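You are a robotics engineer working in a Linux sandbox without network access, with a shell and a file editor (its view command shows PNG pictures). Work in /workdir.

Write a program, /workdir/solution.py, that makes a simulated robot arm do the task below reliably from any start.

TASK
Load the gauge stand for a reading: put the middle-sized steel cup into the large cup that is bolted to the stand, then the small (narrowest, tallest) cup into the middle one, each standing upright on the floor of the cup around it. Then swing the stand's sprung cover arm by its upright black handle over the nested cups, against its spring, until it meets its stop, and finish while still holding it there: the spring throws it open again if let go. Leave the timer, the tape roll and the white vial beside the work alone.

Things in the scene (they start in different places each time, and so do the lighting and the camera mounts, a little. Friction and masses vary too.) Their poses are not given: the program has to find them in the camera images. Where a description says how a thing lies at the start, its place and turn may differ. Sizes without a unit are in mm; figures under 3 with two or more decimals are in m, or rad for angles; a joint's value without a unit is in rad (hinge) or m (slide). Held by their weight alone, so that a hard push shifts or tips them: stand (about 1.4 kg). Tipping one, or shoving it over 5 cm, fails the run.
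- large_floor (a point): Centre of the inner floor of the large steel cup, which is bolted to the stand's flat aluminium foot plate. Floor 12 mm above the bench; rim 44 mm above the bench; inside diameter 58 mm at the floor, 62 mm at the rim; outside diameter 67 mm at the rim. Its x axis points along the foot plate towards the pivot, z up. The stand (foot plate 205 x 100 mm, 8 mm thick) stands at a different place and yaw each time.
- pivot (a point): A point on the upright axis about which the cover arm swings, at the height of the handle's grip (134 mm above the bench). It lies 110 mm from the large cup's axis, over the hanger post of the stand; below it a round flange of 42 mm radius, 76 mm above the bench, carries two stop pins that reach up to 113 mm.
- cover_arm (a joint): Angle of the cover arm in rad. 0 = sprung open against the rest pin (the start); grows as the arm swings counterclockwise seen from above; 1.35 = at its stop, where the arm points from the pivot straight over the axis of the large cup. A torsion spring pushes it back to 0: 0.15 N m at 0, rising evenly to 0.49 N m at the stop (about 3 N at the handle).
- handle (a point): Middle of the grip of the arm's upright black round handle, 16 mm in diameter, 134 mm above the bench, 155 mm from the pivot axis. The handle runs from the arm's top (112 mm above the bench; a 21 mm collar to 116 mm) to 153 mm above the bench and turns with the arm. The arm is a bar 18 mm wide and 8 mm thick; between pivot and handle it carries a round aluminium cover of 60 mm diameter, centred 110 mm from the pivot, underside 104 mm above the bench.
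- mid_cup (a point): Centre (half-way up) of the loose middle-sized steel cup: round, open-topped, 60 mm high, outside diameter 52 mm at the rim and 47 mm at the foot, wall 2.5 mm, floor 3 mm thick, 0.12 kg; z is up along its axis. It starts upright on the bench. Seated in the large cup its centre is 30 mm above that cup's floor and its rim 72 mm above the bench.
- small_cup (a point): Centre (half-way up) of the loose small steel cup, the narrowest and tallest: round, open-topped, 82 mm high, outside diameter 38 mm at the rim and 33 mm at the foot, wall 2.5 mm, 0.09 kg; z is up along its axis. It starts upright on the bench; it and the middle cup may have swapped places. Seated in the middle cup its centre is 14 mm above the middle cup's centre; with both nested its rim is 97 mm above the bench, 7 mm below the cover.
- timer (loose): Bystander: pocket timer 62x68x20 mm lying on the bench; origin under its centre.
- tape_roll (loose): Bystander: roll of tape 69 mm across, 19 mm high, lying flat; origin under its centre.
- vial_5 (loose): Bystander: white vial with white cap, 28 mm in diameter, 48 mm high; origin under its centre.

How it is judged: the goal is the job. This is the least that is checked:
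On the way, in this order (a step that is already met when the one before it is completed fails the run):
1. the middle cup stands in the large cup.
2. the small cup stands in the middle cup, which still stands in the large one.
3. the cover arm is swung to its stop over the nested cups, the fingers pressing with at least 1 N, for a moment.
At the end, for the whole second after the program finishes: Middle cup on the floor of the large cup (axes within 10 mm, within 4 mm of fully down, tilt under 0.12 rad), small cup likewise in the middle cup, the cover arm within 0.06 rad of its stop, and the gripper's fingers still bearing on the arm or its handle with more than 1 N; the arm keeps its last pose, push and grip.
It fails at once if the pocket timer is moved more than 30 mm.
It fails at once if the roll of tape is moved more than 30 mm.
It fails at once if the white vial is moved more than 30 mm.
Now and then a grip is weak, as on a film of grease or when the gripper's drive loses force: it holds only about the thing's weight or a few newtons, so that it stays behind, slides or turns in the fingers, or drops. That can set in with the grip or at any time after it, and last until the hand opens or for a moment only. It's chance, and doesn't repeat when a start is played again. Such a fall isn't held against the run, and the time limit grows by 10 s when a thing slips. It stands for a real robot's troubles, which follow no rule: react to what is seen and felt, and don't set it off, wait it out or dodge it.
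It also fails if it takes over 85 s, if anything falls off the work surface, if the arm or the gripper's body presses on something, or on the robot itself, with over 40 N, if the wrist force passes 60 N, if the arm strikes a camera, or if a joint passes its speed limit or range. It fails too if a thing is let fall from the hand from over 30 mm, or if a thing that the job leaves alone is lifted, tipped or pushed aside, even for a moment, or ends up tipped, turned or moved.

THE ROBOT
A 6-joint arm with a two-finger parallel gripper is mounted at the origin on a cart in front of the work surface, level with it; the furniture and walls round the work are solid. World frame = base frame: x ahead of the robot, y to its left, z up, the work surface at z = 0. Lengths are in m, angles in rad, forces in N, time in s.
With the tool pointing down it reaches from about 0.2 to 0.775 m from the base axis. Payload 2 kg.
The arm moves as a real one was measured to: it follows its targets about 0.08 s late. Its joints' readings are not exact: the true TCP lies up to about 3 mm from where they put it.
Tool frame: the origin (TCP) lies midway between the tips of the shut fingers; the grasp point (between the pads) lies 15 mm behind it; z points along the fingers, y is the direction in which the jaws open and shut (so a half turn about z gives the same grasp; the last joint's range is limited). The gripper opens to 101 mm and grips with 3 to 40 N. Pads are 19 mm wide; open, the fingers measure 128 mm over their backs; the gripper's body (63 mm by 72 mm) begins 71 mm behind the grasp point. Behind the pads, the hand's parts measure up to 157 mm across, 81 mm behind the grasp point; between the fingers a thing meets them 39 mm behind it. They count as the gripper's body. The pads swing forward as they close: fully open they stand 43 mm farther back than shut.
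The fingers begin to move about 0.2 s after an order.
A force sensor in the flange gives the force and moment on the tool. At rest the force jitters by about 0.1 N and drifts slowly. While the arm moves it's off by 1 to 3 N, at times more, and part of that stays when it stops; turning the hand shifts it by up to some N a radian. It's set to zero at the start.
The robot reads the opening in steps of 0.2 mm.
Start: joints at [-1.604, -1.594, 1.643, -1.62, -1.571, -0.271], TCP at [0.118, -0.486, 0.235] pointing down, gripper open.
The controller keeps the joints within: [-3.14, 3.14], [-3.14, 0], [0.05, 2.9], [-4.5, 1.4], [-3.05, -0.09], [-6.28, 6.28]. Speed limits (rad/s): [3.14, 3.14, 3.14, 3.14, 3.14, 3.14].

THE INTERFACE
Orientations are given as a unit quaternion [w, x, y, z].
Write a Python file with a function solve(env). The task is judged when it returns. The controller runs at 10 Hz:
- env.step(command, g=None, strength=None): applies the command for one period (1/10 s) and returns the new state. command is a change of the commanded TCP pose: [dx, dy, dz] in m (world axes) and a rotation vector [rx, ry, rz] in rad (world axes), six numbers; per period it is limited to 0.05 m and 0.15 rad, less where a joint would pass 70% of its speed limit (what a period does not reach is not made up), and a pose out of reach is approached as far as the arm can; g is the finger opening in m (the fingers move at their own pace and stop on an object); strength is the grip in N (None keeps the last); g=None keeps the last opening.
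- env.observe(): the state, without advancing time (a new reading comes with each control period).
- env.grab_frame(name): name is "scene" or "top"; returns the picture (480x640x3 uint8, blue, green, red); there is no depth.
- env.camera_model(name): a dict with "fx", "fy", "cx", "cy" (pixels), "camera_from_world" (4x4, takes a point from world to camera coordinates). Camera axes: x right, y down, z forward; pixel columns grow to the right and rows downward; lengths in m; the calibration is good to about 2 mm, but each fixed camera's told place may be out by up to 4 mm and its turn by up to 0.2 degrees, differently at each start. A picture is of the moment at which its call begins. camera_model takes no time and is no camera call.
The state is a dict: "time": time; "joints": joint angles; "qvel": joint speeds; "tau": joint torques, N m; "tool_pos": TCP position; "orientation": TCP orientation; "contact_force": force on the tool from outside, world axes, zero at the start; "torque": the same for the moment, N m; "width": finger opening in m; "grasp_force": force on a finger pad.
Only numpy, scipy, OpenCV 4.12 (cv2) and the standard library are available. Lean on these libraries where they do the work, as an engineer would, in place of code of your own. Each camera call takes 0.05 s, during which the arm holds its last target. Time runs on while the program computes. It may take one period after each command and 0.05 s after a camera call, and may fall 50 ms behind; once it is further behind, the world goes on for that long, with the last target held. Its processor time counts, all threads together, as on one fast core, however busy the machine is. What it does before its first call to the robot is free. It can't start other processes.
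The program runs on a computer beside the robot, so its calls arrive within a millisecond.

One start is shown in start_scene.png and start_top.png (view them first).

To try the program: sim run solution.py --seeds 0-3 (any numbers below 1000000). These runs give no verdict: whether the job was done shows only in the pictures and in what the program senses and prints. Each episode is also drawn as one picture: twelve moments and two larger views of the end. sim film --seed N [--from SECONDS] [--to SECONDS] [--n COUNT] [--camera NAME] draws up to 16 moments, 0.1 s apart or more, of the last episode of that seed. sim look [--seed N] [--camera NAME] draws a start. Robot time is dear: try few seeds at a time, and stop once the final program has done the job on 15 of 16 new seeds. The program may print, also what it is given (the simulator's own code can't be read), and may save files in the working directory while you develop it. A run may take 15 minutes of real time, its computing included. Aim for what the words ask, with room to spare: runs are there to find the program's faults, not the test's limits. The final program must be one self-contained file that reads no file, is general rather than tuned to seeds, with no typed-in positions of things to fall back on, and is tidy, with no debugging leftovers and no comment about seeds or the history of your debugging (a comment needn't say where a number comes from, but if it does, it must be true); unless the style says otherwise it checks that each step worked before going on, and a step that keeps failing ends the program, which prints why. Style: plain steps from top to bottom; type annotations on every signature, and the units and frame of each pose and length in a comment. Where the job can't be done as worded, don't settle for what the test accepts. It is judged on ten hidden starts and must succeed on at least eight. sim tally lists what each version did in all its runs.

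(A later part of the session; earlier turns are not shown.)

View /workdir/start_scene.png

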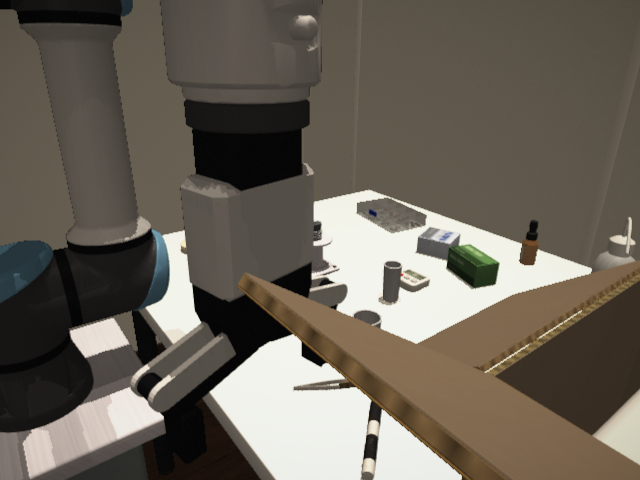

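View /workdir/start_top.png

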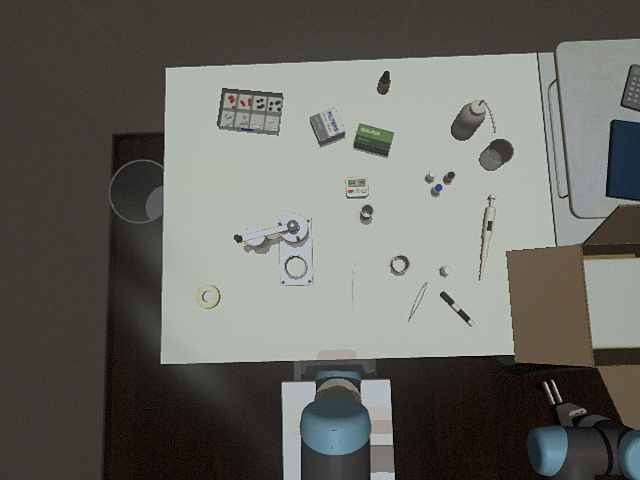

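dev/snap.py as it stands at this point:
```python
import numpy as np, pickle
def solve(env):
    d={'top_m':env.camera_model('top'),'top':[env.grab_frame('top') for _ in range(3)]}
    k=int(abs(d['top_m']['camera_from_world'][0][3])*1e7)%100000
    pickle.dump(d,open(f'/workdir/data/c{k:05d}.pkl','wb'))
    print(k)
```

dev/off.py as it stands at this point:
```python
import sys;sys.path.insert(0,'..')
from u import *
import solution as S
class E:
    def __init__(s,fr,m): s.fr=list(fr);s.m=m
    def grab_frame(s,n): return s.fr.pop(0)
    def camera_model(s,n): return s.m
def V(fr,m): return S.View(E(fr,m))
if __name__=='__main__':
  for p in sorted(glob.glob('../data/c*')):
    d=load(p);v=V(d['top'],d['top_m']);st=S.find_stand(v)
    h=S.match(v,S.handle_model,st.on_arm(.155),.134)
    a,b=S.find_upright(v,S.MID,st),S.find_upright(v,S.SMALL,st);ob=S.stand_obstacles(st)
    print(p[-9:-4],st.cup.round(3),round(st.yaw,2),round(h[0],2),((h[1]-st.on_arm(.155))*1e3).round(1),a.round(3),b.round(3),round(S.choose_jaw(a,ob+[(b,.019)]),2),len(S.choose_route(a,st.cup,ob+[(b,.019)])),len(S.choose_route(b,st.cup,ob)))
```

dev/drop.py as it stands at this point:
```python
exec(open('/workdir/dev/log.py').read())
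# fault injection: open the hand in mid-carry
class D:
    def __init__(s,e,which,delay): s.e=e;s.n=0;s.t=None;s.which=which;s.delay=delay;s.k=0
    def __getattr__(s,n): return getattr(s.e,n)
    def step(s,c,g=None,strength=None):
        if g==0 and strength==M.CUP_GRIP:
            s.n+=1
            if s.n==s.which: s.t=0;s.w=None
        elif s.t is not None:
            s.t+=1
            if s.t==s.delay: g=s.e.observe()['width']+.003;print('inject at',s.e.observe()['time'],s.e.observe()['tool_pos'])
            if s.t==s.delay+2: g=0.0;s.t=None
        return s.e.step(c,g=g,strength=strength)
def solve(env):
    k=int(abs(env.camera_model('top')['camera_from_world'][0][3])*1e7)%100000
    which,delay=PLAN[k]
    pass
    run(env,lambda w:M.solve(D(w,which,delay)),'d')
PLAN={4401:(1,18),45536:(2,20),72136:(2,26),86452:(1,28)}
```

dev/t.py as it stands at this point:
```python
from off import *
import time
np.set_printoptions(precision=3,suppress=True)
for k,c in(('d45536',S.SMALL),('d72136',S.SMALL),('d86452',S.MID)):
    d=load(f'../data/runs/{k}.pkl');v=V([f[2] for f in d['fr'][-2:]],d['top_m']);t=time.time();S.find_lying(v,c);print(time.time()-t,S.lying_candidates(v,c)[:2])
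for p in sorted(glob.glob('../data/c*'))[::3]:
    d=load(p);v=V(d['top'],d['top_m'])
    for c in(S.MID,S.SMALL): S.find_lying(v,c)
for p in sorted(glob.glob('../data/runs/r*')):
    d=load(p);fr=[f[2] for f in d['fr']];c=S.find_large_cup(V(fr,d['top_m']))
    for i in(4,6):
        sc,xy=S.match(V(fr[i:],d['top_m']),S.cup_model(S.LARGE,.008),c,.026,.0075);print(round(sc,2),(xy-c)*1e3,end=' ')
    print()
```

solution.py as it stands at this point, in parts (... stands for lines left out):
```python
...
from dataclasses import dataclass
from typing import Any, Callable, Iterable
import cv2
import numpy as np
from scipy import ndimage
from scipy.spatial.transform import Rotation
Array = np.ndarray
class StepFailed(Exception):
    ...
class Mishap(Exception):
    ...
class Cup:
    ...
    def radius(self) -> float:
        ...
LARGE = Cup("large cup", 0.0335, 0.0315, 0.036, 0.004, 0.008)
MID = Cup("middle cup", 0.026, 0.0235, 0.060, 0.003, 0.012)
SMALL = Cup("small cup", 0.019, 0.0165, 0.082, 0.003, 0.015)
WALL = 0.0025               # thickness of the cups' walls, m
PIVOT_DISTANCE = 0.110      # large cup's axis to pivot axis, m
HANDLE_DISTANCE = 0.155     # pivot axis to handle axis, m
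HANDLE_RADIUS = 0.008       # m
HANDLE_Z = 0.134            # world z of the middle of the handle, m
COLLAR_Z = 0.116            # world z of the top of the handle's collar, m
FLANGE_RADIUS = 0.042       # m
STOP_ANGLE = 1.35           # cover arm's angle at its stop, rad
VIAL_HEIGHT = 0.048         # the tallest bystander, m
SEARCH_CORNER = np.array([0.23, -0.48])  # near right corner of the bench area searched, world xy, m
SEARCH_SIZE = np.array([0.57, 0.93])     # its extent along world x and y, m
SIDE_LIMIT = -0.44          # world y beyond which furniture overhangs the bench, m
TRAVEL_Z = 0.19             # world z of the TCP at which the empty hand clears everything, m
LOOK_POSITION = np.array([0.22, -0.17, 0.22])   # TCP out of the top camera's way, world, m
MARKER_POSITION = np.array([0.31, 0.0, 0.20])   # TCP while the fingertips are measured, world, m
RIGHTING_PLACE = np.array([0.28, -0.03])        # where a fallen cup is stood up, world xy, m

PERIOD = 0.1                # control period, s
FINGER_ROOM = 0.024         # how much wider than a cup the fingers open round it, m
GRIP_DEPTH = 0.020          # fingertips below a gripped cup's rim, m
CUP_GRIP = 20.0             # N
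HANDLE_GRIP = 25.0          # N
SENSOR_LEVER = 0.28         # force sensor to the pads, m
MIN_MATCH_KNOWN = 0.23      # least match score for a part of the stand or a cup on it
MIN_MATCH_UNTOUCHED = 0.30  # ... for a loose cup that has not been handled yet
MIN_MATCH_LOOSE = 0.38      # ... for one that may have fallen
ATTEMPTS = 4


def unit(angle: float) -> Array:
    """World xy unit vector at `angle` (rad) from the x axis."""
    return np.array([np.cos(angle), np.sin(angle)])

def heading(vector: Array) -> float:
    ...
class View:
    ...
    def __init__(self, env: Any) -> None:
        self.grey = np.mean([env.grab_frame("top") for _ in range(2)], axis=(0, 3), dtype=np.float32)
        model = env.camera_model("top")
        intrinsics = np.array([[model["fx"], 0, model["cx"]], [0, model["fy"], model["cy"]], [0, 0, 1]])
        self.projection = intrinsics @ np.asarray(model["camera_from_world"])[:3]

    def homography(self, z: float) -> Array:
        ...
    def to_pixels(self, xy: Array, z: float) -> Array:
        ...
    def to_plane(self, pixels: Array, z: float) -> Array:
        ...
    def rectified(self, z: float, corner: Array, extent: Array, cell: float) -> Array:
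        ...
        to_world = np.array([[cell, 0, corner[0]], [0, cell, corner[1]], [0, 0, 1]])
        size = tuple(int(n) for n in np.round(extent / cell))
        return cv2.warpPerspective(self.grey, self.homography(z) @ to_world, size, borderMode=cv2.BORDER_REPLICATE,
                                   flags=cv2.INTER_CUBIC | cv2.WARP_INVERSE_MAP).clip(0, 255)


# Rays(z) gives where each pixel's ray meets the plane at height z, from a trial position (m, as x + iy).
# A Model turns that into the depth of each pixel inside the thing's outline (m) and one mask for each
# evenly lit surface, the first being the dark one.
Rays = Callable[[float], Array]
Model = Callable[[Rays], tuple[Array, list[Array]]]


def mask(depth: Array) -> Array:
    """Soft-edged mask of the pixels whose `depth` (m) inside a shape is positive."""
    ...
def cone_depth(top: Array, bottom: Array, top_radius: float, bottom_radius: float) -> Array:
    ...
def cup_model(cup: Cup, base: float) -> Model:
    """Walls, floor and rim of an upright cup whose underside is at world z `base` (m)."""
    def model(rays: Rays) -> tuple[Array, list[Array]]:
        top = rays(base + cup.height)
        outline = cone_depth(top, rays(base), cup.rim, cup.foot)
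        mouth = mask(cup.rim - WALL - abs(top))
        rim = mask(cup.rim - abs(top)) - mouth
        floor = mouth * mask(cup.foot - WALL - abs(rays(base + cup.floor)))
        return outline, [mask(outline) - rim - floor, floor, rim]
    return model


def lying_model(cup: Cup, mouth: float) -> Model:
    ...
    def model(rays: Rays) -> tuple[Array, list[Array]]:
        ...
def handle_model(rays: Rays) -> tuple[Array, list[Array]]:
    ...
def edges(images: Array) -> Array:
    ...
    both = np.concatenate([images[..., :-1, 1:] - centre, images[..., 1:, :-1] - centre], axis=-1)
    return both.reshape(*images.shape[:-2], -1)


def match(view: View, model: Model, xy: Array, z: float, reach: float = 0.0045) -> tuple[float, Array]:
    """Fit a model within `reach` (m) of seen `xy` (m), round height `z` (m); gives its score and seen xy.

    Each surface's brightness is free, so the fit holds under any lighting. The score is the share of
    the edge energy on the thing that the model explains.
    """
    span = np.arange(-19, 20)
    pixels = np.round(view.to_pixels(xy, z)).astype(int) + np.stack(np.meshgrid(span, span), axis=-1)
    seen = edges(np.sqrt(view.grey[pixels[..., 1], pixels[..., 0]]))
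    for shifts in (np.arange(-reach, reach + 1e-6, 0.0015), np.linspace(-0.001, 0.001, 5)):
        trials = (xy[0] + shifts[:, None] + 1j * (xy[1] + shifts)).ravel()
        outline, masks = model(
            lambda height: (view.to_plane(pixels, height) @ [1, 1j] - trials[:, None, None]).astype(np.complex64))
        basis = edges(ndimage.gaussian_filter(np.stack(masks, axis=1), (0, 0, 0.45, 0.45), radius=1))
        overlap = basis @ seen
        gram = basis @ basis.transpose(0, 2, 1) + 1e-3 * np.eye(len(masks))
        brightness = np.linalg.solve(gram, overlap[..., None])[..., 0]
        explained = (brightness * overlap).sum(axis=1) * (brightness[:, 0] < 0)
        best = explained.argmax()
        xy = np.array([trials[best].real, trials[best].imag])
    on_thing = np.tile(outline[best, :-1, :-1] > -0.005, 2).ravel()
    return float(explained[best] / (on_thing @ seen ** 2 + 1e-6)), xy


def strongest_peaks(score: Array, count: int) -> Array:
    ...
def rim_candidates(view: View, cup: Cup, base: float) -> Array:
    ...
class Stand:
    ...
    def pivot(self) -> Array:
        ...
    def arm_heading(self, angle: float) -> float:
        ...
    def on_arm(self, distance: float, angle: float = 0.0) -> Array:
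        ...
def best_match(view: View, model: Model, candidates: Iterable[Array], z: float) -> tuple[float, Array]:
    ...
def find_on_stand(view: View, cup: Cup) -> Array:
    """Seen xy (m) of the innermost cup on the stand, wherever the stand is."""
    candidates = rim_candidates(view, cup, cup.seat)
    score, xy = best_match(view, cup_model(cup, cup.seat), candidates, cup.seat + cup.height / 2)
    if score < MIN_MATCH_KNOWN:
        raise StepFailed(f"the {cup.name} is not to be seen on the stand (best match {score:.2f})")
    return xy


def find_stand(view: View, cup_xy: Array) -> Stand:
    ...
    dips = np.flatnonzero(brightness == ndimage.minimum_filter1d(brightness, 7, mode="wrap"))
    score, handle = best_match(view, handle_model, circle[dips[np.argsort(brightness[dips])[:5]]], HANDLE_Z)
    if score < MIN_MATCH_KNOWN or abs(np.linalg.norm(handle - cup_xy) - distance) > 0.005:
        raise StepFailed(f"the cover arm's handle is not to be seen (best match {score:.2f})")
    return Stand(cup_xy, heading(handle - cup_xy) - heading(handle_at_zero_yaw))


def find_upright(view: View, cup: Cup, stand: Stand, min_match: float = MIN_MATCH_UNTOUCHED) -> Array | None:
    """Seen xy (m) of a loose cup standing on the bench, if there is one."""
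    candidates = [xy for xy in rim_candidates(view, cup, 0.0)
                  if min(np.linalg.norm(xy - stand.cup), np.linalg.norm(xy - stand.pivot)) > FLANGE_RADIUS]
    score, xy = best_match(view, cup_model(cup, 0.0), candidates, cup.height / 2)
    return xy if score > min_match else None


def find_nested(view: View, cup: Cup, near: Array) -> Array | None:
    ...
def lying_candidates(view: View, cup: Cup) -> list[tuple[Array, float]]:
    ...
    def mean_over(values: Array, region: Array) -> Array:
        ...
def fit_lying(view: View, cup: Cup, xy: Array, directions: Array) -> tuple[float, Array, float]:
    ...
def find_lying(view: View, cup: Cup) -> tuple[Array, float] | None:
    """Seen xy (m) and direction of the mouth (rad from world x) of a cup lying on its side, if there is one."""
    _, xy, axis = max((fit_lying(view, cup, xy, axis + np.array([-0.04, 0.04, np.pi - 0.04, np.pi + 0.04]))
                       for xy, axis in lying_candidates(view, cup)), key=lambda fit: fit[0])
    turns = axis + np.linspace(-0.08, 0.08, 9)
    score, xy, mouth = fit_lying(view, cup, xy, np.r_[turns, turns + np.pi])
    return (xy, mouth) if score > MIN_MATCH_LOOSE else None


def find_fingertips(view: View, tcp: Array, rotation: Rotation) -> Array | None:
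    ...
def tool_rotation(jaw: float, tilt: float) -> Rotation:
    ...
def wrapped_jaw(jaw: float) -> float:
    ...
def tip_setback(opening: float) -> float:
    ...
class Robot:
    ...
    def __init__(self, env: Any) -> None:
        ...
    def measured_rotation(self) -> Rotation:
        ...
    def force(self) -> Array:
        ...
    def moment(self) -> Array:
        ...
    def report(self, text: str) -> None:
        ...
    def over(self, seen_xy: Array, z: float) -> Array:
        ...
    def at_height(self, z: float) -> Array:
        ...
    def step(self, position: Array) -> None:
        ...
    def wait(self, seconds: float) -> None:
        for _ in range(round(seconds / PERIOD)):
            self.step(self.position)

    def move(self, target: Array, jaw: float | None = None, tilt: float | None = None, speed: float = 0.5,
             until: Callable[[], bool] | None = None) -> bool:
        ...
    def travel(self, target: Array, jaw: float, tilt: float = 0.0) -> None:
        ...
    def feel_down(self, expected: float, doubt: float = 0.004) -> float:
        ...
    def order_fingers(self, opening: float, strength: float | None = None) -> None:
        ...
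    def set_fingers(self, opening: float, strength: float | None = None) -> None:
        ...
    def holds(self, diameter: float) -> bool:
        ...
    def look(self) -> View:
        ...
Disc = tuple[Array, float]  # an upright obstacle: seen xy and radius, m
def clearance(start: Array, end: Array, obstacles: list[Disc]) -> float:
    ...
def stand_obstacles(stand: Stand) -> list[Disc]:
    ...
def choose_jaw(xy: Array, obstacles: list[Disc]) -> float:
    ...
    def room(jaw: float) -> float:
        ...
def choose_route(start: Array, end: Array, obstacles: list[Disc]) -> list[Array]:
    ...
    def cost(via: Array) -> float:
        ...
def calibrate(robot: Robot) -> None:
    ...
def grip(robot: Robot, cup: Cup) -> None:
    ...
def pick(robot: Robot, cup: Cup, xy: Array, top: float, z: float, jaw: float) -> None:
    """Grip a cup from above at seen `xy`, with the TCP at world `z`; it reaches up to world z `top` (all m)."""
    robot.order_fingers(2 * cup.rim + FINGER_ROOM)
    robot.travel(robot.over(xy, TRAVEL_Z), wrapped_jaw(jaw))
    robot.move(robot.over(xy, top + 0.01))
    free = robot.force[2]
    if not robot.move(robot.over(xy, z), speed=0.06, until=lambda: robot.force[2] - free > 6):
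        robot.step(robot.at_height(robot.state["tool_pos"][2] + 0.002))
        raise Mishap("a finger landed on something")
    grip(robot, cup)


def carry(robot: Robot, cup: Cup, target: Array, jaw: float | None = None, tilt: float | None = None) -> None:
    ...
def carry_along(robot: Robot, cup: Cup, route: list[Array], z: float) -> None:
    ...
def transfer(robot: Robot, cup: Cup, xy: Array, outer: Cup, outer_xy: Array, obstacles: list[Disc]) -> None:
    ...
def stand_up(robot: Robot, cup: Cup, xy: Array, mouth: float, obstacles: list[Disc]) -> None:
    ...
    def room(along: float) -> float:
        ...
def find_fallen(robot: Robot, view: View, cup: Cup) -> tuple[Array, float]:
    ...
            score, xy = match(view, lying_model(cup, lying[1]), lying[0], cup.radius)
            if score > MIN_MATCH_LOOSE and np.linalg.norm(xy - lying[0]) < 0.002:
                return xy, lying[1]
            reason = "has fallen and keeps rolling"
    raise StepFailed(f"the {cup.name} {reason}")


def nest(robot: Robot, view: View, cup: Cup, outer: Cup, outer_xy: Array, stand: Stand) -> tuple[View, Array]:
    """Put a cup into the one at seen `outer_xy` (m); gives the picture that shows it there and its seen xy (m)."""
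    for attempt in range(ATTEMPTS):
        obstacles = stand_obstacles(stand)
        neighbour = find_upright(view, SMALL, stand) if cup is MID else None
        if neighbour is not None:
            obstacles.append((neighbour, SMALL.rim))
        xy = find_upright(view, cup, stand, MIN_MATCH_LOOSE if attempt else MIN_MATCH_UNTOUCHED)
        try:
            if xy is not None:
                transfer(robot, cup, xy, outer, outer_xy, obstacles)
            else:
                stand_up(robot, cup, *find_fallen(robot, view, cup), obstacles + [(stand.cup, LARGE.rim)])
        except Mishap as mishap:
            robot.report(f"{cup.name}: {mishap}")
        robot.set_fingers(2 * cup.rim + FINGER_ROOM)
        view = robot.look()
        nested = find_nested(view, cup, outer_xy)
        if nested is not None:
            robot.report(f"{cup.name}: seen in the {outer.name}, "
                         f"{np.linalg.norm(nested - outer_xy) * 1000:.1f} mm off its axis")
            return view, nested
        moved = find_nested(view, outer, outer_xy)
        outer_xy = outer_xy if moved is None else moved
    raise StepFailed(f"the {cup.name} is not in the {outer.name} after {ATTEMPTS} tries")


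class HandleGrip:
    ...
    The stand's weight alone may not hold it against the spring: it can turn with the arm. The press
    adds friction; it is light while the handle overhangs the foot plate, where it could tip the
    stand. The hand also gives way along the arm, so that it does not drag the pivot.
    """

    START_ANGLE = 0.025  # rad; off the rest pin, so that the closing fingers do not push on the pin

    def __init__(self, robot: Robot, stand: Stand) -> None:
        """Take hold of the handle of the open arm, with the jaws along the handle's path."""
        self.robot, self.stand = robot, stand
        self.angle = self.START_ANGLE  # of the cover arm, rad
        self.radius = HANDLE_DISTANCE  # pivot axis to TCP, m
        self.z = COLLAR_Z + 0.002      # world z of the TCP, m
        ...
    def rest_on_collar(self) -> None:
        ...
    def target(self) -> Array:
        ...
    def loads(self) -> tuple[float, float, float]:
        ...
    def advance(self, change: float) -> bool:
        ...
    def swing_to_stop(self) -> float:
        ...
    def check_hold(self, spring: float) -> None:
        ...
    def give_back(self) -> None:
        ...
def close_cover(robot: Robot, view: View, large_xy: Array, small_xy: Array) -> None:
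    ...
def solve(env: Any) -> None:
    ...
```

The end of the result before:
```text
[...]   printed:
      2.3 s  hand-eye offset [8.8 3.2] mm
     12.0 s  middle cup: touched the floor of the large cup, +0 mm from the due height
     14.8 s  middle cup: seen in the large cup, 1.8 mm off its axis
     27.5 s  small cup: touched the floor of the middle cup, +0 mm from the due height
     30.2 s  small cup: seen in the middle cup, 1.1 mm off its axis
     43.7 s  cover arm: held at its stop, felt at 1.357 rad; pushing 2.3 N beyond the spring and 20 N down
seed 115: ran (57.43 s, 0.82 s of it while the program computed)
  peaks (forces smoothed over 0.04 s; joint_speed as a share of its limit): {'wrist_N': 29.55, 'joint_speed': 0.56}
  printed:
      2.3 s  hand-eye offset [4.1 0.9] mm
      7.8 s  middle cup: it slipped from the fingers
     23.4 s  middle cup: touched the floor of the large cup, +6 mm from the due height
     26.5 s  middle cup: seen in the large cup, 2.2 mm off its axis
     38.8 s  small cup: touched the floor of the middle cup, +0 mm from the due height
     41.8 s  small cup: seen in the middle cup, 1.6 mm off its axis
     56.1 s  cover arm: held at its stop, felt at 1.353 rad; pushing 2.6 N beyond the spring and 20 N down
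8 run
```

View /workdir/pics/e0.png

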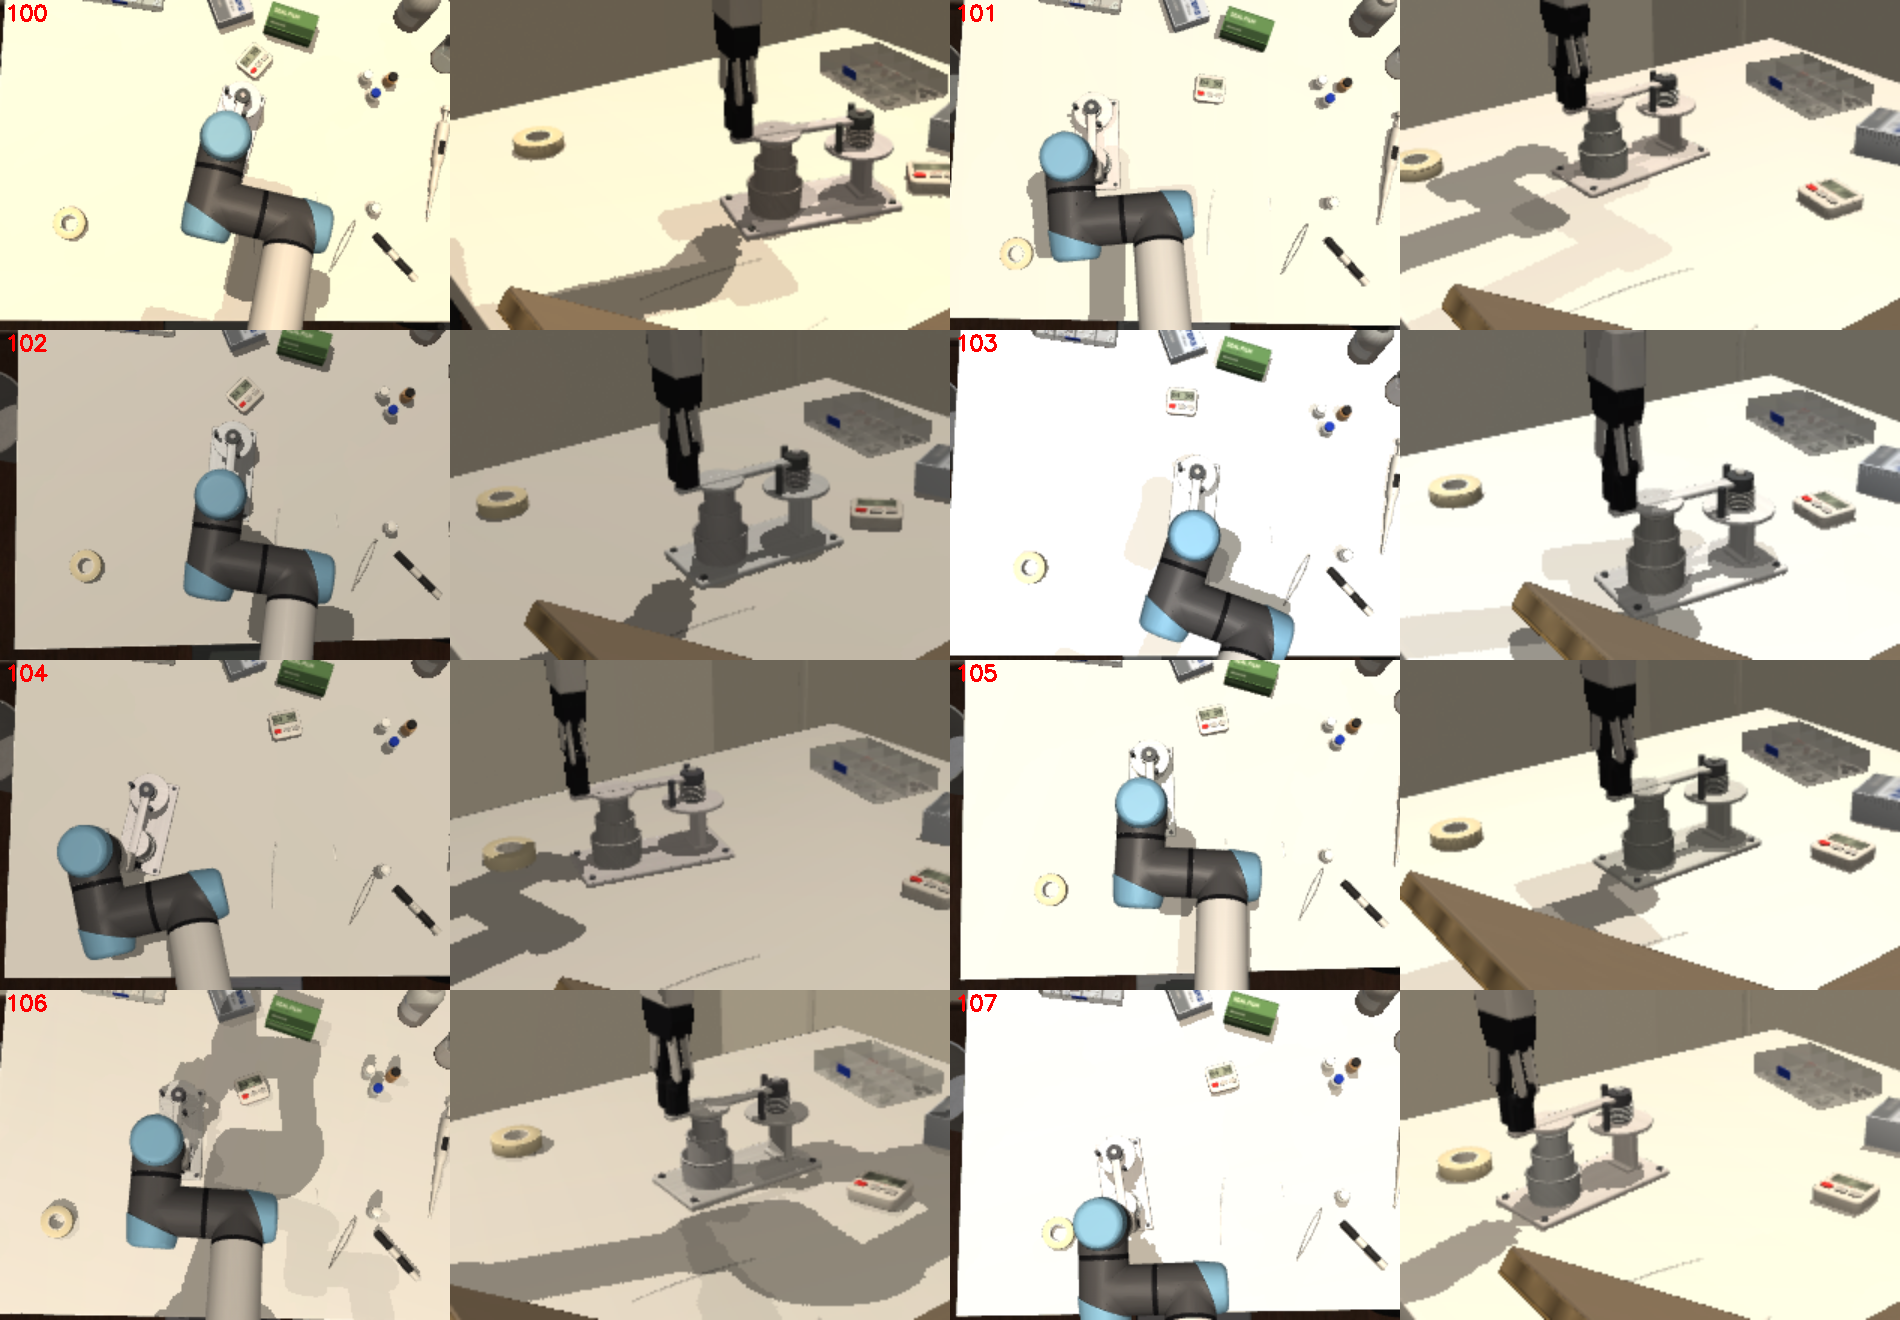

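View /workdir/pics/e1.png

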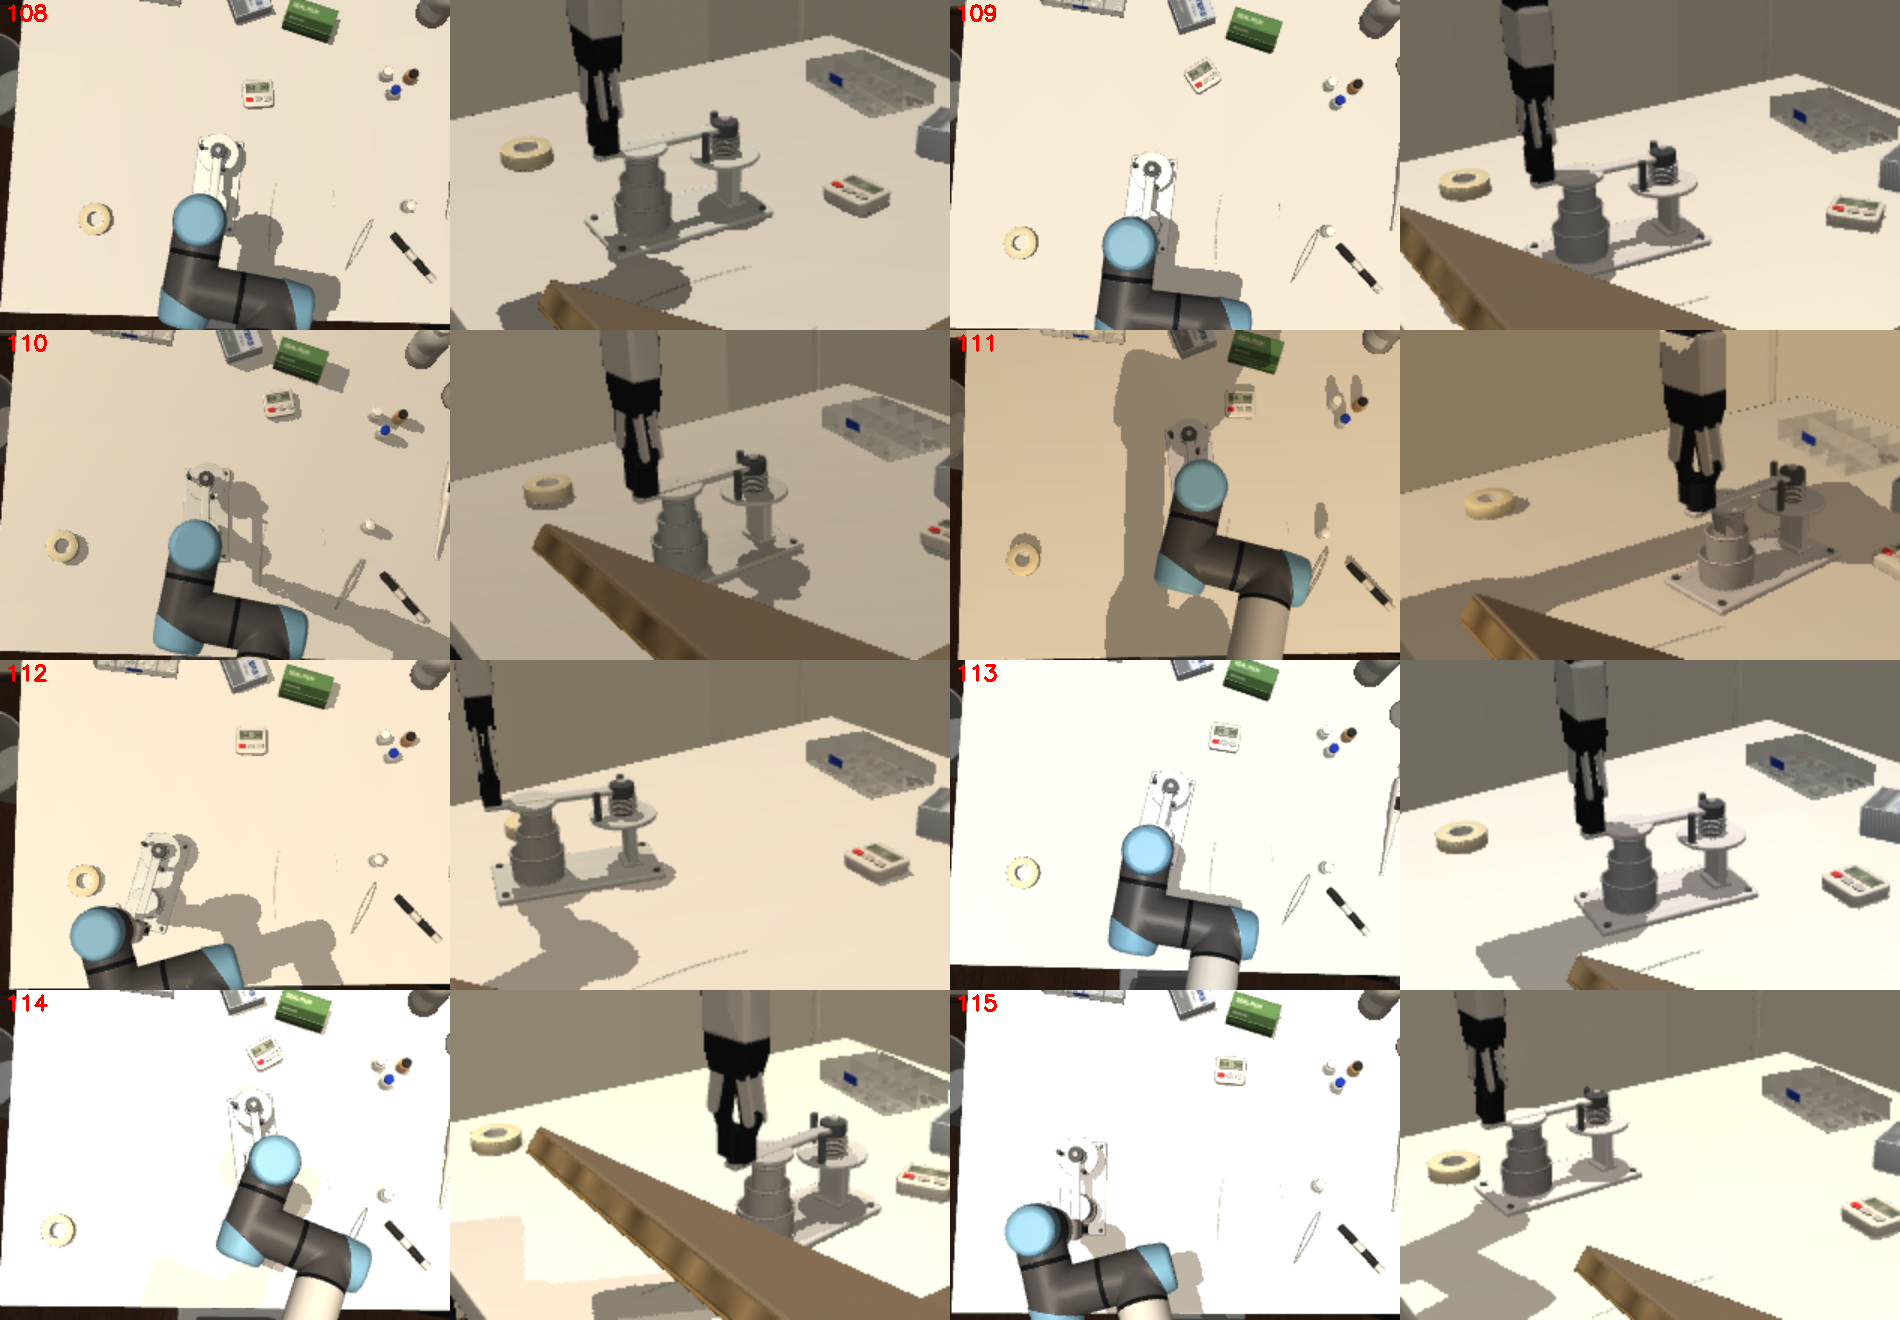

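```bash
cd /workdir; sim film --seed 110 --from 0 --to 22 --n 12 --camera top; sim film --seed 110 --from 5.6 --to 7.1 --n 6 --camera scene; sim run dev/snap.py --seeds 110
```

```text
picture: /workdir/pics/part_5_110.png
picture: /workdir/pics/part_6_110.png
seed 110: ran (1.45 s)
  peaks (forces smoothed over 0.04 s; joint_speed as a share of its limit): {'wrist_N': 0.03, 'joint_speed': 0.0}
  printed:
    76002
1 run
```

View /workdir/pics/part_5_110.png

```bash
cd /workdir/dev; python3 - <<'E'
from off import *
d=load('../data/c76002.pkl');v=V(d['top'],d['top_m']);st=S.find_stand(v,S.find_on_stand(v,S.LARGE))
a,b=S.find_upright(v,S.MID,st),S.find_upright(v,S.SMALL,st);print(a,b,S.match(v,S.cup_model(S.MID,0),a,.03),S.choose_jaw(a,S.stand_obstacles(st)+[(b,.019),(st.cup,.0335)]))
im=rect(d['top'][0],d['top_m'],.05,.0004,(a[0]-.14,a[0]+.14),(a[1]-.14,a[1]+.14)).copy();cv2.circle(im,(350,350),65,(0,0,255));cv2.imwrite('../pics/a.png',im)
E
```

View /workdir/pics/a.png

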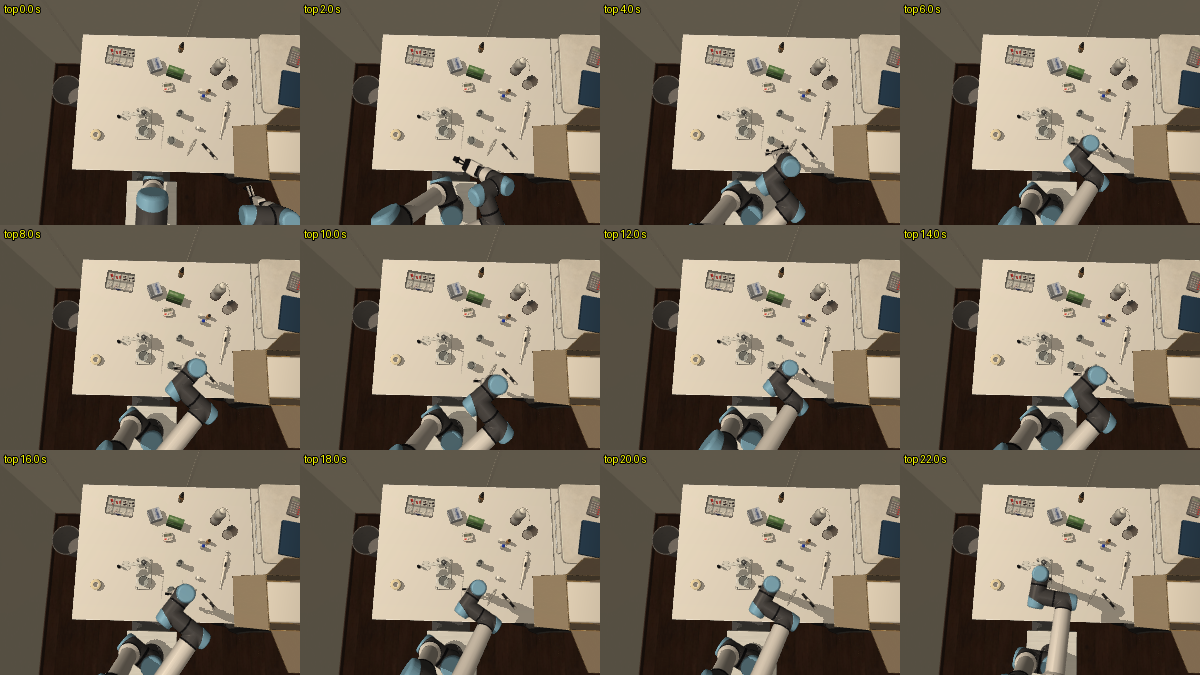

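```text
[ 0.3805 -0.172 ] [ 0.582  -0.1705] (0.41212359354932754, array([ 0.3805, -0.172 ])) 1.5707963267948966
```

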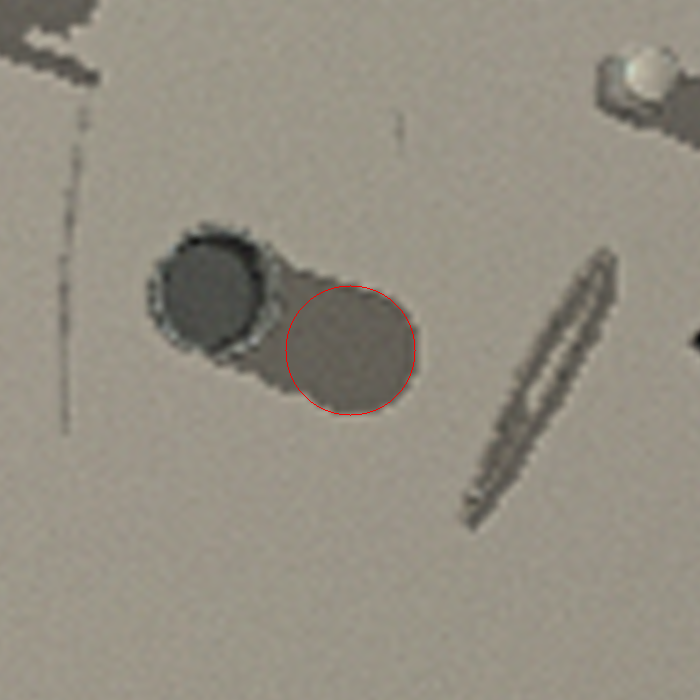

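```bash
cd /workdir/dev; cat > t.py <<'E'
from off import *
np.set_printoptions(precision=2,suppress=True)
src=open('../solution.py').read().replace("    return float(explained[best] / (on_thing @ seen ** 2 + 1e-6)), xy","    global K;K=brightness[best]/np.sqrt(np.median(view.grey[pixels[...,1],pixels[...,0]])),explained[best]\n    return float(explained[best] / (on_thing @ seen ** 2 + 1e-6)), xy")
G={'__name__':'__main__'};exec(src,G)
for k in('76002','03380','66185','29211','72136','71849','32449'):
  d=load(f'../data/c{k}.pkl');v=V(d['top'],d['top_m'])
  for c,b in((S.MID,0),(S.SMALL,0),(S.LARGE,.008)):
    r=[]
    for i,xy in enumerate(S.rim_candidates(v,c,b)):
        s,p=G['match'](v,S.cup_model(c,b),xy,c.height/2);r.append((round(s,2),i,p.round(3),G['K'][0],round(float(G['K'][1]))))
    r.sort(key=lambda t:-t[0]);print(k,c.name,*r[:2],sep='\n    ')
E
python3 t.py | sed 's/array//g;s/, dtype=float32//g'
```

```text
76002
    middle cup
    (0.41, 3, ([ 0.38, -0.17]), ([-0.14, -0.14, -0.15]), 121)
    (0.37, 0, ([ 0.4 , -0.12]), ([-0.24, -0.13,  0.04]), 347)
76002
    small cup
    (0.6, 0, ([ 0.58, -0.17]), ([-0.33, -0.18,  0.05]), 698)
    (0.29, 1, ([0.58, 0.06]), ([-0.25, -0.31, -0.02]), 306)
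76002
    large cup
    (0.52, 0, ([0.46, 0.06]), ([-0.37, -0.1 ,  0.11]), 733)
    (0.16, 8, ([0.44, 0.02]), ([-0.15, -0.16, -0.11]), 120)
03380
    middle cup
    (0.6, 0, ([ 0.43, -0.21]), ([-0.21, -0.19,  0.04]), 402)
    (0.35, 3, ([ 0.45, -0.15]), ([-0.08, -0.16, -0.23]), 277)
03380
    small cup
    (0.6, 0, ([ 0.66, -0.21]), ([-0.26, -0.21,  0.08]), 616)
    (0.23, 2, ([0.37, 0.29]), ([-0.03, -0.17,  0.07]), 102)
03380
    large cup
    (0.38, 0, ([0.42, 0.16]), ([-0.13, -0.11,  0.22]), 541)
    (0.27, 10, ([ 0.45, -0.15]), ([-0.04, -0.22, -0.01]), 268)
66185
    middle cup
    (0.55, 0, ([ 0.61, -0.32]), ([-0.25, -0.2 ,  0.1 ]), 748)
    (0.2, 7, ([ 0.58, -0.38]), ([-0.07, -0.1 , -0.1 ]), 51)
66185
    small cup
    (0.54, 0, ([ 0.52, -0.19]), ([-0.25, -0.22,  0.1 ]), 520)
    (0.28, 2, ([0.64, 0.16]), ([-0.24, -0.41, -0.06]), 306)
66185
    large cup
    (0.63, 0, ([0.53, 0.18]), ([-0.4 , -0.18,  0.04]), 999)
    (0.15, 3, ([0.51, 0.12]), ([-0.12, -0.11, -0.13]), 91)
29211
    middle cup
    (0.66, 0, ([ 0.5 , -0.22]), ([-0.27, -0.24,  0.06]), 706)
    (0.26, 19, ([0.53, 0.09]), ([-0.04, -0.1 ,  0.  ]), 40)
29211
    small cup
    (0.66, 0, ([ 0.5 , -0.12]), ([-0.28, -0.23,  0.04]), 551)
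    (0.28, 1, ([0.69, 0.  ]), ([-0.19, -0.25, -0.03]), 199)
29211
    large cup
    (0.39, 0, ([0.57, 0.01]), ([-0.18, -0.08,  0.12]), 325)
    (0.25, 1, ([0.54, 0.1 ]), ([-0.09, -0.12,  0.02]), 108)
72136
    middle cup
    (0.58, 0, ([ 0.43, -0.15]), ([-0.3 , -0.16,  0.1 ]), 910)
    (0.21, 7, ([ 0.39, -0.18]), ([-0.13, -0.16, -0.12]), 100)
72136
    small cup
    (0.68, 0, ([ 0.55, -0.36]), ([-0.34, -0.15,  0.08]), 975)
    (0.33, 1, ([0.56, 0.07]), ([-0.25, -0.3 , -0.  ]), 350)
72136
    large cup
    (0.55, 0, ([0.45, 0.1 ]), ([-0.3 ,  0.06,  0.26]), 1083)
    (0.13, 3, ([ 0.43, -0.15]), ([-0.02, -0.21, -0.05]), 221)
71849
    middle cup
    (0.54, 0, ([ 0.52, -0.15]), ([-0.32, -0.17,  0.14]), 1342)
    (0.19, 6, ([ 0.46, -0.01]), ([-0.03, -0.23, -0.01]), 250)
71849
    small cup
    (0.52, 0, ([ 0.46, -0.01]), ([-0.33, -0.24,  0.05]), 615)
    (0.37, 11, ([ 0.45, -0.05]), ([-0.25, -0.24, -0.21]), 259)
71849
    large cup
    (0.51, 0, ([0.51, 0.11]), ([-0.35, -0.06,  0.15]), 1404)
    (0.12, 5, ([ 0.52, -0.15]), ([-0.02, -0.23, -0.01]), 326)
32449
    middle cup
    (0.61, 0, ([ 0.43, -0.14]), ([-0.33, -0.14,  0.12]), 1136)
    (0.2, 1, ([ 0.42, -0.1 ]), ([-0.12, -0.19, -0.2 ]), 229)
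32449
    small cup
    (0.65, 0, ([ 0.5 , -0.33]), ([-0.37, -0.2 ,  0.11]), 1373)
    (0.19, 1, ([0.53, 0.19]), ([-0.18, -0.27, -0.  ]), 209)
32449
    large cup
    (0.46, 0, ([0.41, 0.18]), ([-0.24, -0.06,  0.15]), 771)
    (0.11, 10, ([ 0.42, -0.11]), ([-0.01, -0.16, -0.01]), 154)
```

```bash
cd /workdir; python3 - <<'E'
s=open('solution.py').read()
def rep(a,b):
    global s
    assert s.count(a)==1,a
    s=s.replace(a,b)
rep('''# A Model turns that into the depth of each pixel inside the thing's outline (m) and one mask for each
# evenly lit surface, the first being the dark one.''','''# A Model turns that into the depth of each pixel inside the thing's outline (m) and into masks, a weighted
# sum of which draws the thing. The first mask covers a part that must be clearly dark.''')
rep('''    """Walls, floor and rim of an upright cup whose underside is at world z `base` (m)."""''','''    """An upright cup with its underside at world z `base` (m). Unlike a shadow's, its walls are darker than its rim."""''')
rep("[mask(outline) - rim - floor, floor, rim]","[mask(outline) - rim - floor, floor, mask(outline)]")
rep('''    seen = edges(np.sqrt(view.grey[pixels[..., 1], pixels[..., 0]]))
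''','''    patch = np.sqrt(view.grey[pixels[..., 1], pixels[..., 0]] + 1)
    seen = edges(patch / np.median(patch))
''')
rep("(brightness[:, 0] < 0)","(brightness[:, 0] < -0.1)")
rep("Each surface's brightness is free","Each mask's brightness is free")
rep('''MIN_MATCH_UNTOUCHED = 0.30  # ... for a loose cup that has not been handled yet
MIN_MATCH_LOOSE = 0.38      # ... for one that may have fallen
''','''MIN_MATCH_UPRIGHT = 0.29    # ... for a cup standing on the bench
MIN_MATCH_LYING = 0.38      # ... for a cup lying on its side
''')
rep(", stand: Stand, min_match: float = MIN_MATCH_UNTOUCHED)",", stand: Stand)")
rep("score > min_match","score > MIN_MATCH_UPRIGHT")
rep(", MIN_MATCH_LOOSE if attempt else MIN_MATCH_UNTOUCHED)",")")
rep("for attempt in range","for _ in range")
s=s.replace("MIN_MATCH_LOOSE","MIN_MATCH_LYING")
rep('''    robot.order_fingers(2 * cup.rim + FINGER_ROOM)
    robot.travel(robot.over(xy, TRAVEL_Z), wrapped_jaw(jaw))
    robot.move(robot.over(xy, top + 0.01))
''','''    opening = 2 * cup.rim + FINGER_ROOM
    robot.order_fingers(opening)
    robot.travel(robot.over(xy, TRAVEL_Z), wrapped_jaw(jaw))
    robot.move(robot.over(xy, top + 0.008 - tip_setback(opening)))
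''')
rep("speed=0.06, until","speed=0.03, until")
open('solution.py','w').write(s)
E
awk 'length>120' solution.py; sim run dev/snap.py --seeds 40-99 | tail -1; cd dev; cat > t.py <<'E'
from off import *
np.set_printoptions(precision=3,suppress=True)
T={c.name:[] for c in(S.LARGE,S.MID,S.SMALL)};H=[]
def ranked(v,c,b,st):
    cs=[xy for xy in S.rim_candidates(v,c,b) if b or min(np.linalg.norm(xy-st.cup),np.linalg.norm(xy-st.pivot))>.042]
    r=sorted([S.match(v,S.cup_model(c,b),xy,b+c.height/2)+(i,) for i,xy in enumerate(cs)],key=lambda t:-t[0])
    return r[0],next(t for t in r if np.linalg.norm(t[1]-r[0][1])>.02)
for p in sorted(glob.glob('../data/c*')):
    d=load(p);v=V(d['top'],d['top_m']);st=S.find_stand(v,S.find_on_stand(v,S.LARGE));h=S.match(v,S.handle_model,st.on_arm(.155),.134);H.append((h[0],np.linalg.norm(h[1]-st.on_arm(.155)),abs(st.yaw)))
    for c,b in((S.LARGE,.008),(S.MID,0),(S.SMALL,0)):
        a,f=ranked(v,c,b,st);T[c.name].append((a[0],f[0],a[2],a[0]-f[0]))
        if a[0]-f[0]<.2: print(p,c.name,a,f)
for k,t in T.items(): print(k,len(t),'min',np.min(t,0),'max',np.max(t,0))
print(np.min(H,0),np.max(H,0))
for k,c,i in(('d45536',S.SMALL,6),('d86452',S.MID,4)):
    d=load(f'../data/runs/{k}.pkl');fr=[f[2] for f in d['fr']];v=V(fr,d['top_m']);st=S.find_stand(v,S.find_on_stand(v,S.LARGE));v=V(fr[i:],d['top_m'])
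    xy,m=S.find_lying(v,c);print(k,xy,m,S.match(v,S.lying_model(c,m),xy,c.radius)[0],'false upright',ranked(v,c,0,st)[0])
for p in sorted(glob.glob('../data/runs/r*')):
    d=load(p);fr=[f[2] for f in d['fr']];c=S.find_on_stand(V(fr,d['top_m']),S.LARGE)
    print([round(S.match(V(fr[i:],d['top_m']),S.cup_model(k,k.seat),c,k.seat+k.height/2,.0075)[0],2) for i,k in((0,S.MID),(4,S.MID),(4,S.SMALL),(6,S.SMALL))],end=' ')
E
OMP_NUM_THREADS=1 python3 t.py
```

```text
60 run
../data/c21193.pkl large cup (0.3920087476308487, array([0.526, 0.055]), 0) (0.19875657703022387, array([0.331, 0.127]), 7)
../data/c29211.pkl large cup (0.38811165280409265, array([0.574, 0.01 ]), 0) (0.24905670792396245, array([0.539, 0.096]), 1)
../data/c76002.pkl middle cup (0.3713785270208776, array([ 0.404, -0.118]), 0) (0.29018574759466004, array([ 0.38 , -0.175]), 3)
large cup 101 min [0.377 0.    0.    0.139] max [0.712 0.292 5.    0.645]
middle cup 101 min [0.371 0.    0.    0.081] max [0.73 0.29 2.   0.73]
small cup 101 min [0.451 0.    0.    0.241] max [0.782 0.298 1.    0.672]
[0.449 0.    0.003] [0.783 0.002 0.296]
d45536 [0.429 0.007] 7.853981633974483 0.6138976484431604 false upright (0.17447860173642402, array([0.377, 0.287]), 6)
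d86452 [0.471 0.095] 2.0743951023931952 0.6237792834895634 false upright (0.12190551324383464, array([ 0.562, -0.218]), 0)
[0.09, 0.37, 0.09, 0.42] [0.1, 0.48, 0.17, 0.46] [0.07, 0.53, 0.2, 0.46] [0.07, 0.56, 0.03, 0.44] [0.08, 0.42, 0.11, 0.53] [0.07, 0.4, 0.13, 0.36] [0.1, 0.56, 0.23, 0.45] [0.0, 0.48, 0.07, 0.41] [0.21, 0.5, 0.12, 0.35]
```

```bash
cd /workdir; python3 - <<'E'
s=open('solution.py').read()
def rep(a,b):
    global s
    assert s.count(a)==1,a
    s=s.replace(a,b)
rep("(brightness[:, 0] < -0.1)","np.clip(brightness[:, 0] / -0.25, 0, 1)")
rep('''    the edge energy on the thing that the model explains.''','''    the edge energy on the thing that the model explains, marked down if its dark part is not dark.''')
open('solution.py','w').write(s)
E
cd dev; OMP_NUM_THREADS=1 python3 t.py; python3 - <<'E'
from off import *
for p in sorted(glob.glob('../data/runs/d*')):
    d=load(p);fr=[f[2] for f in d['fr']];c=S.find_on_stand(V(fr,d['top_m']),S.LARGE);print(p)
    for i in range(4,len(fr),2):
        v=V(fr[i:],d['top_m']);print('  ',[round(S.match(v,S.cup_model(k,k.seat),c,k.seat+k.height/2,.0075)[0],2) for k in(S.MID,S.SMALL)],end='')
    print()
E
```

```text
large cup 101 min [0.377 0.026 0.    0.267] max [0.712 0.125 5.    0.667]
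middle cup 101 min [0.339 0.026 0.    0.242] max [0.73  0.159 2.    0.693]
small cup 101 min [0.451 0.034 0.    0.278] max [0.782 0.231 1.    0.718]
[0.449 0.    0.003] [0.783 0.002 0.296]
d45536 [0.429 0.007] 7.853981633974483 0.6138976484431604 false upright (0.11813027031181976, array([0.43 , 0.032]), 11)
d86452 [0.471 0.095] 2.0743951023931952 0.6237792834895634 false upright (0.08232299250117704, array([ 0.561, -0.218]), 0)
[0.04, 0.37, 0.05, 0.42] [0.05, 0.48, 0.11, 0.46] [0.08, 0.53, 0.14, 0.46] [0.07, 0.56, 0.02, 0.44] [0.04, 0.42, 0.08, 0.53] [0.07, 0.4, 0.1, 0.36] [0.09, 0.56, 0.2, 0.45] [0.03, 0.48, 0.03, 0.41] [0.1, 0.5, 0.08, 0.35] ../data/runs/d04401.pkl
   [0.04, 0.02]   [0.43, 0.04]   [0.22, 0.4]
../data/runs/d45536.pkl
   [0.38, 0.07]   [0.37, 0.06]   [0.38, 0.06]   [0.34, 0.06]   [0.09, 0.44]
../data/runs/d72136.pkl
   [0.49, 0.07]   [0.49, 0.07]   [0.14, 0.53]
../data/runs/d86452.pkl
   [0.13, 0.03]   [0.13, 0.03]   [0.13, 0.03]   [0.38, 0.04]   [0.09, 0.43]
```

```bash
cd /workdir; python3 - <<'E'
s=open('solution.py').read()
a='''MIN_MATCH_KNOWN = 0.23      # least match score for a part of the stand or a cup on it
MIN_MATCH_UPRIGHT = 0.29    # ... for a cup standing on the bench
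MIN_MATCH_LYING = 0.38      # ... for a cup lying on its side
'''
assert a in s
s=s.replace(a,'''MIN_MATCH = 0.26            # least match score for an upright cup or the handle
MIN_MATCH_LYING = 0.38      # least match score for a cup lying on its side
''').replace('MIN_MATCH_KNOWN','MIN_MATCH').replace('MIN_MATCH_UPRIGHT','MIN_MATCH')
open('solution.py','w').write(s)
E
sed -i 's/^PLAN=.*/PLAN={72136:(2,24),80798:(2,30)}/' dev/drop.py; sim run solution.py --seeds 110 | grep -v drawn; sim run dev/drop.py --seeds 11,13 | grep -v drawn
```

```text
seed 110: ran (47.04 s, 0.54 s of it while the program computed)
  peaks (forces smoothed over 0.04 s; joint_speed as a share of its limit): {'wrist_N': 21.77, 'joint_speed': 0.55}
  printed:
      2.3 s  hand-eye offset [9.  1.5] mm
     13.3 s  middle cup: touched the floor of the large cup, +0 mm from the due height
     16.2 s  middle cup: seen in the large cup, 0.5 mm off its axis
     28.6 s  small cup: touched the floor of the middle cup, +0 mm from the due height
     31.4 s  small cup: seen in the middle cup, 1.0 mm off its axis
     45.7 s  cover arm: held at its stop, felt at 1.353 rad; pushing 2.8 N beyond the spring and 20 N down
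1 run
seed 11: ran (82.63 s, 1.93 s of it while the program computed)
  peaks (forces smoothed over 0.04 s; joint_speed as a share of its limit): {'wrist_N': 21.58, 'joint_speed': 0.7}
  printed:
    log 72136
      2.3 s  hand-eye offset [7.8 1.7] mm
     13.8 s  middle cup: touched the floor of the large cup, +0 mm from the due height
     16.7 s  middle cup: seen in the large cup, 0.5 mm off its axis
    inject at 24.1083 [ 0.531 -0.281  0.152]
     24.6 s  small cup: it slipped from the fingers
     48.8 s  small cup: stood up again
     64.4 s  small cup: touched the floor of the middle cup, -0 mm from the due height
     67.2 s  small cup: seen in the middle cup, 1.1 mm off its axis
     81.3 s  cover arm: held at its stop, felt at 1.361 rad; pushing 3.0 N beyond the spring and 20 N down
seed 13: ran (42.21 s, 0.61 s of it while the program computed)
  peaks (forces smoothed over 0.04 s; joint_speed as a share of its limit): {'wrist_N': 21.5, 'joint_speed': 0.58}
  printed:
    log 80798
      2.3 s  hand-eye offset [ 0.1 -0.5] mm
     13.9 s  middle cup: touched the floor of the large cup, +1 mm from the due height
     16.8 s  middle cup: seen in the large cup, 1.0 mm off its axis
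    inject at 23.4083 [0.495 0.016 0.152]
     24.0 s  small cup: it slipped from the fingers over the stand
     26.8 s  small cup: seen in the middle cup, 4.0 mm off its axis
     40.9 s  cover arm: held at its stop, felt at 1.353 rad; pushing 3.0 N beyond the spring and 20 N down
2 run
```

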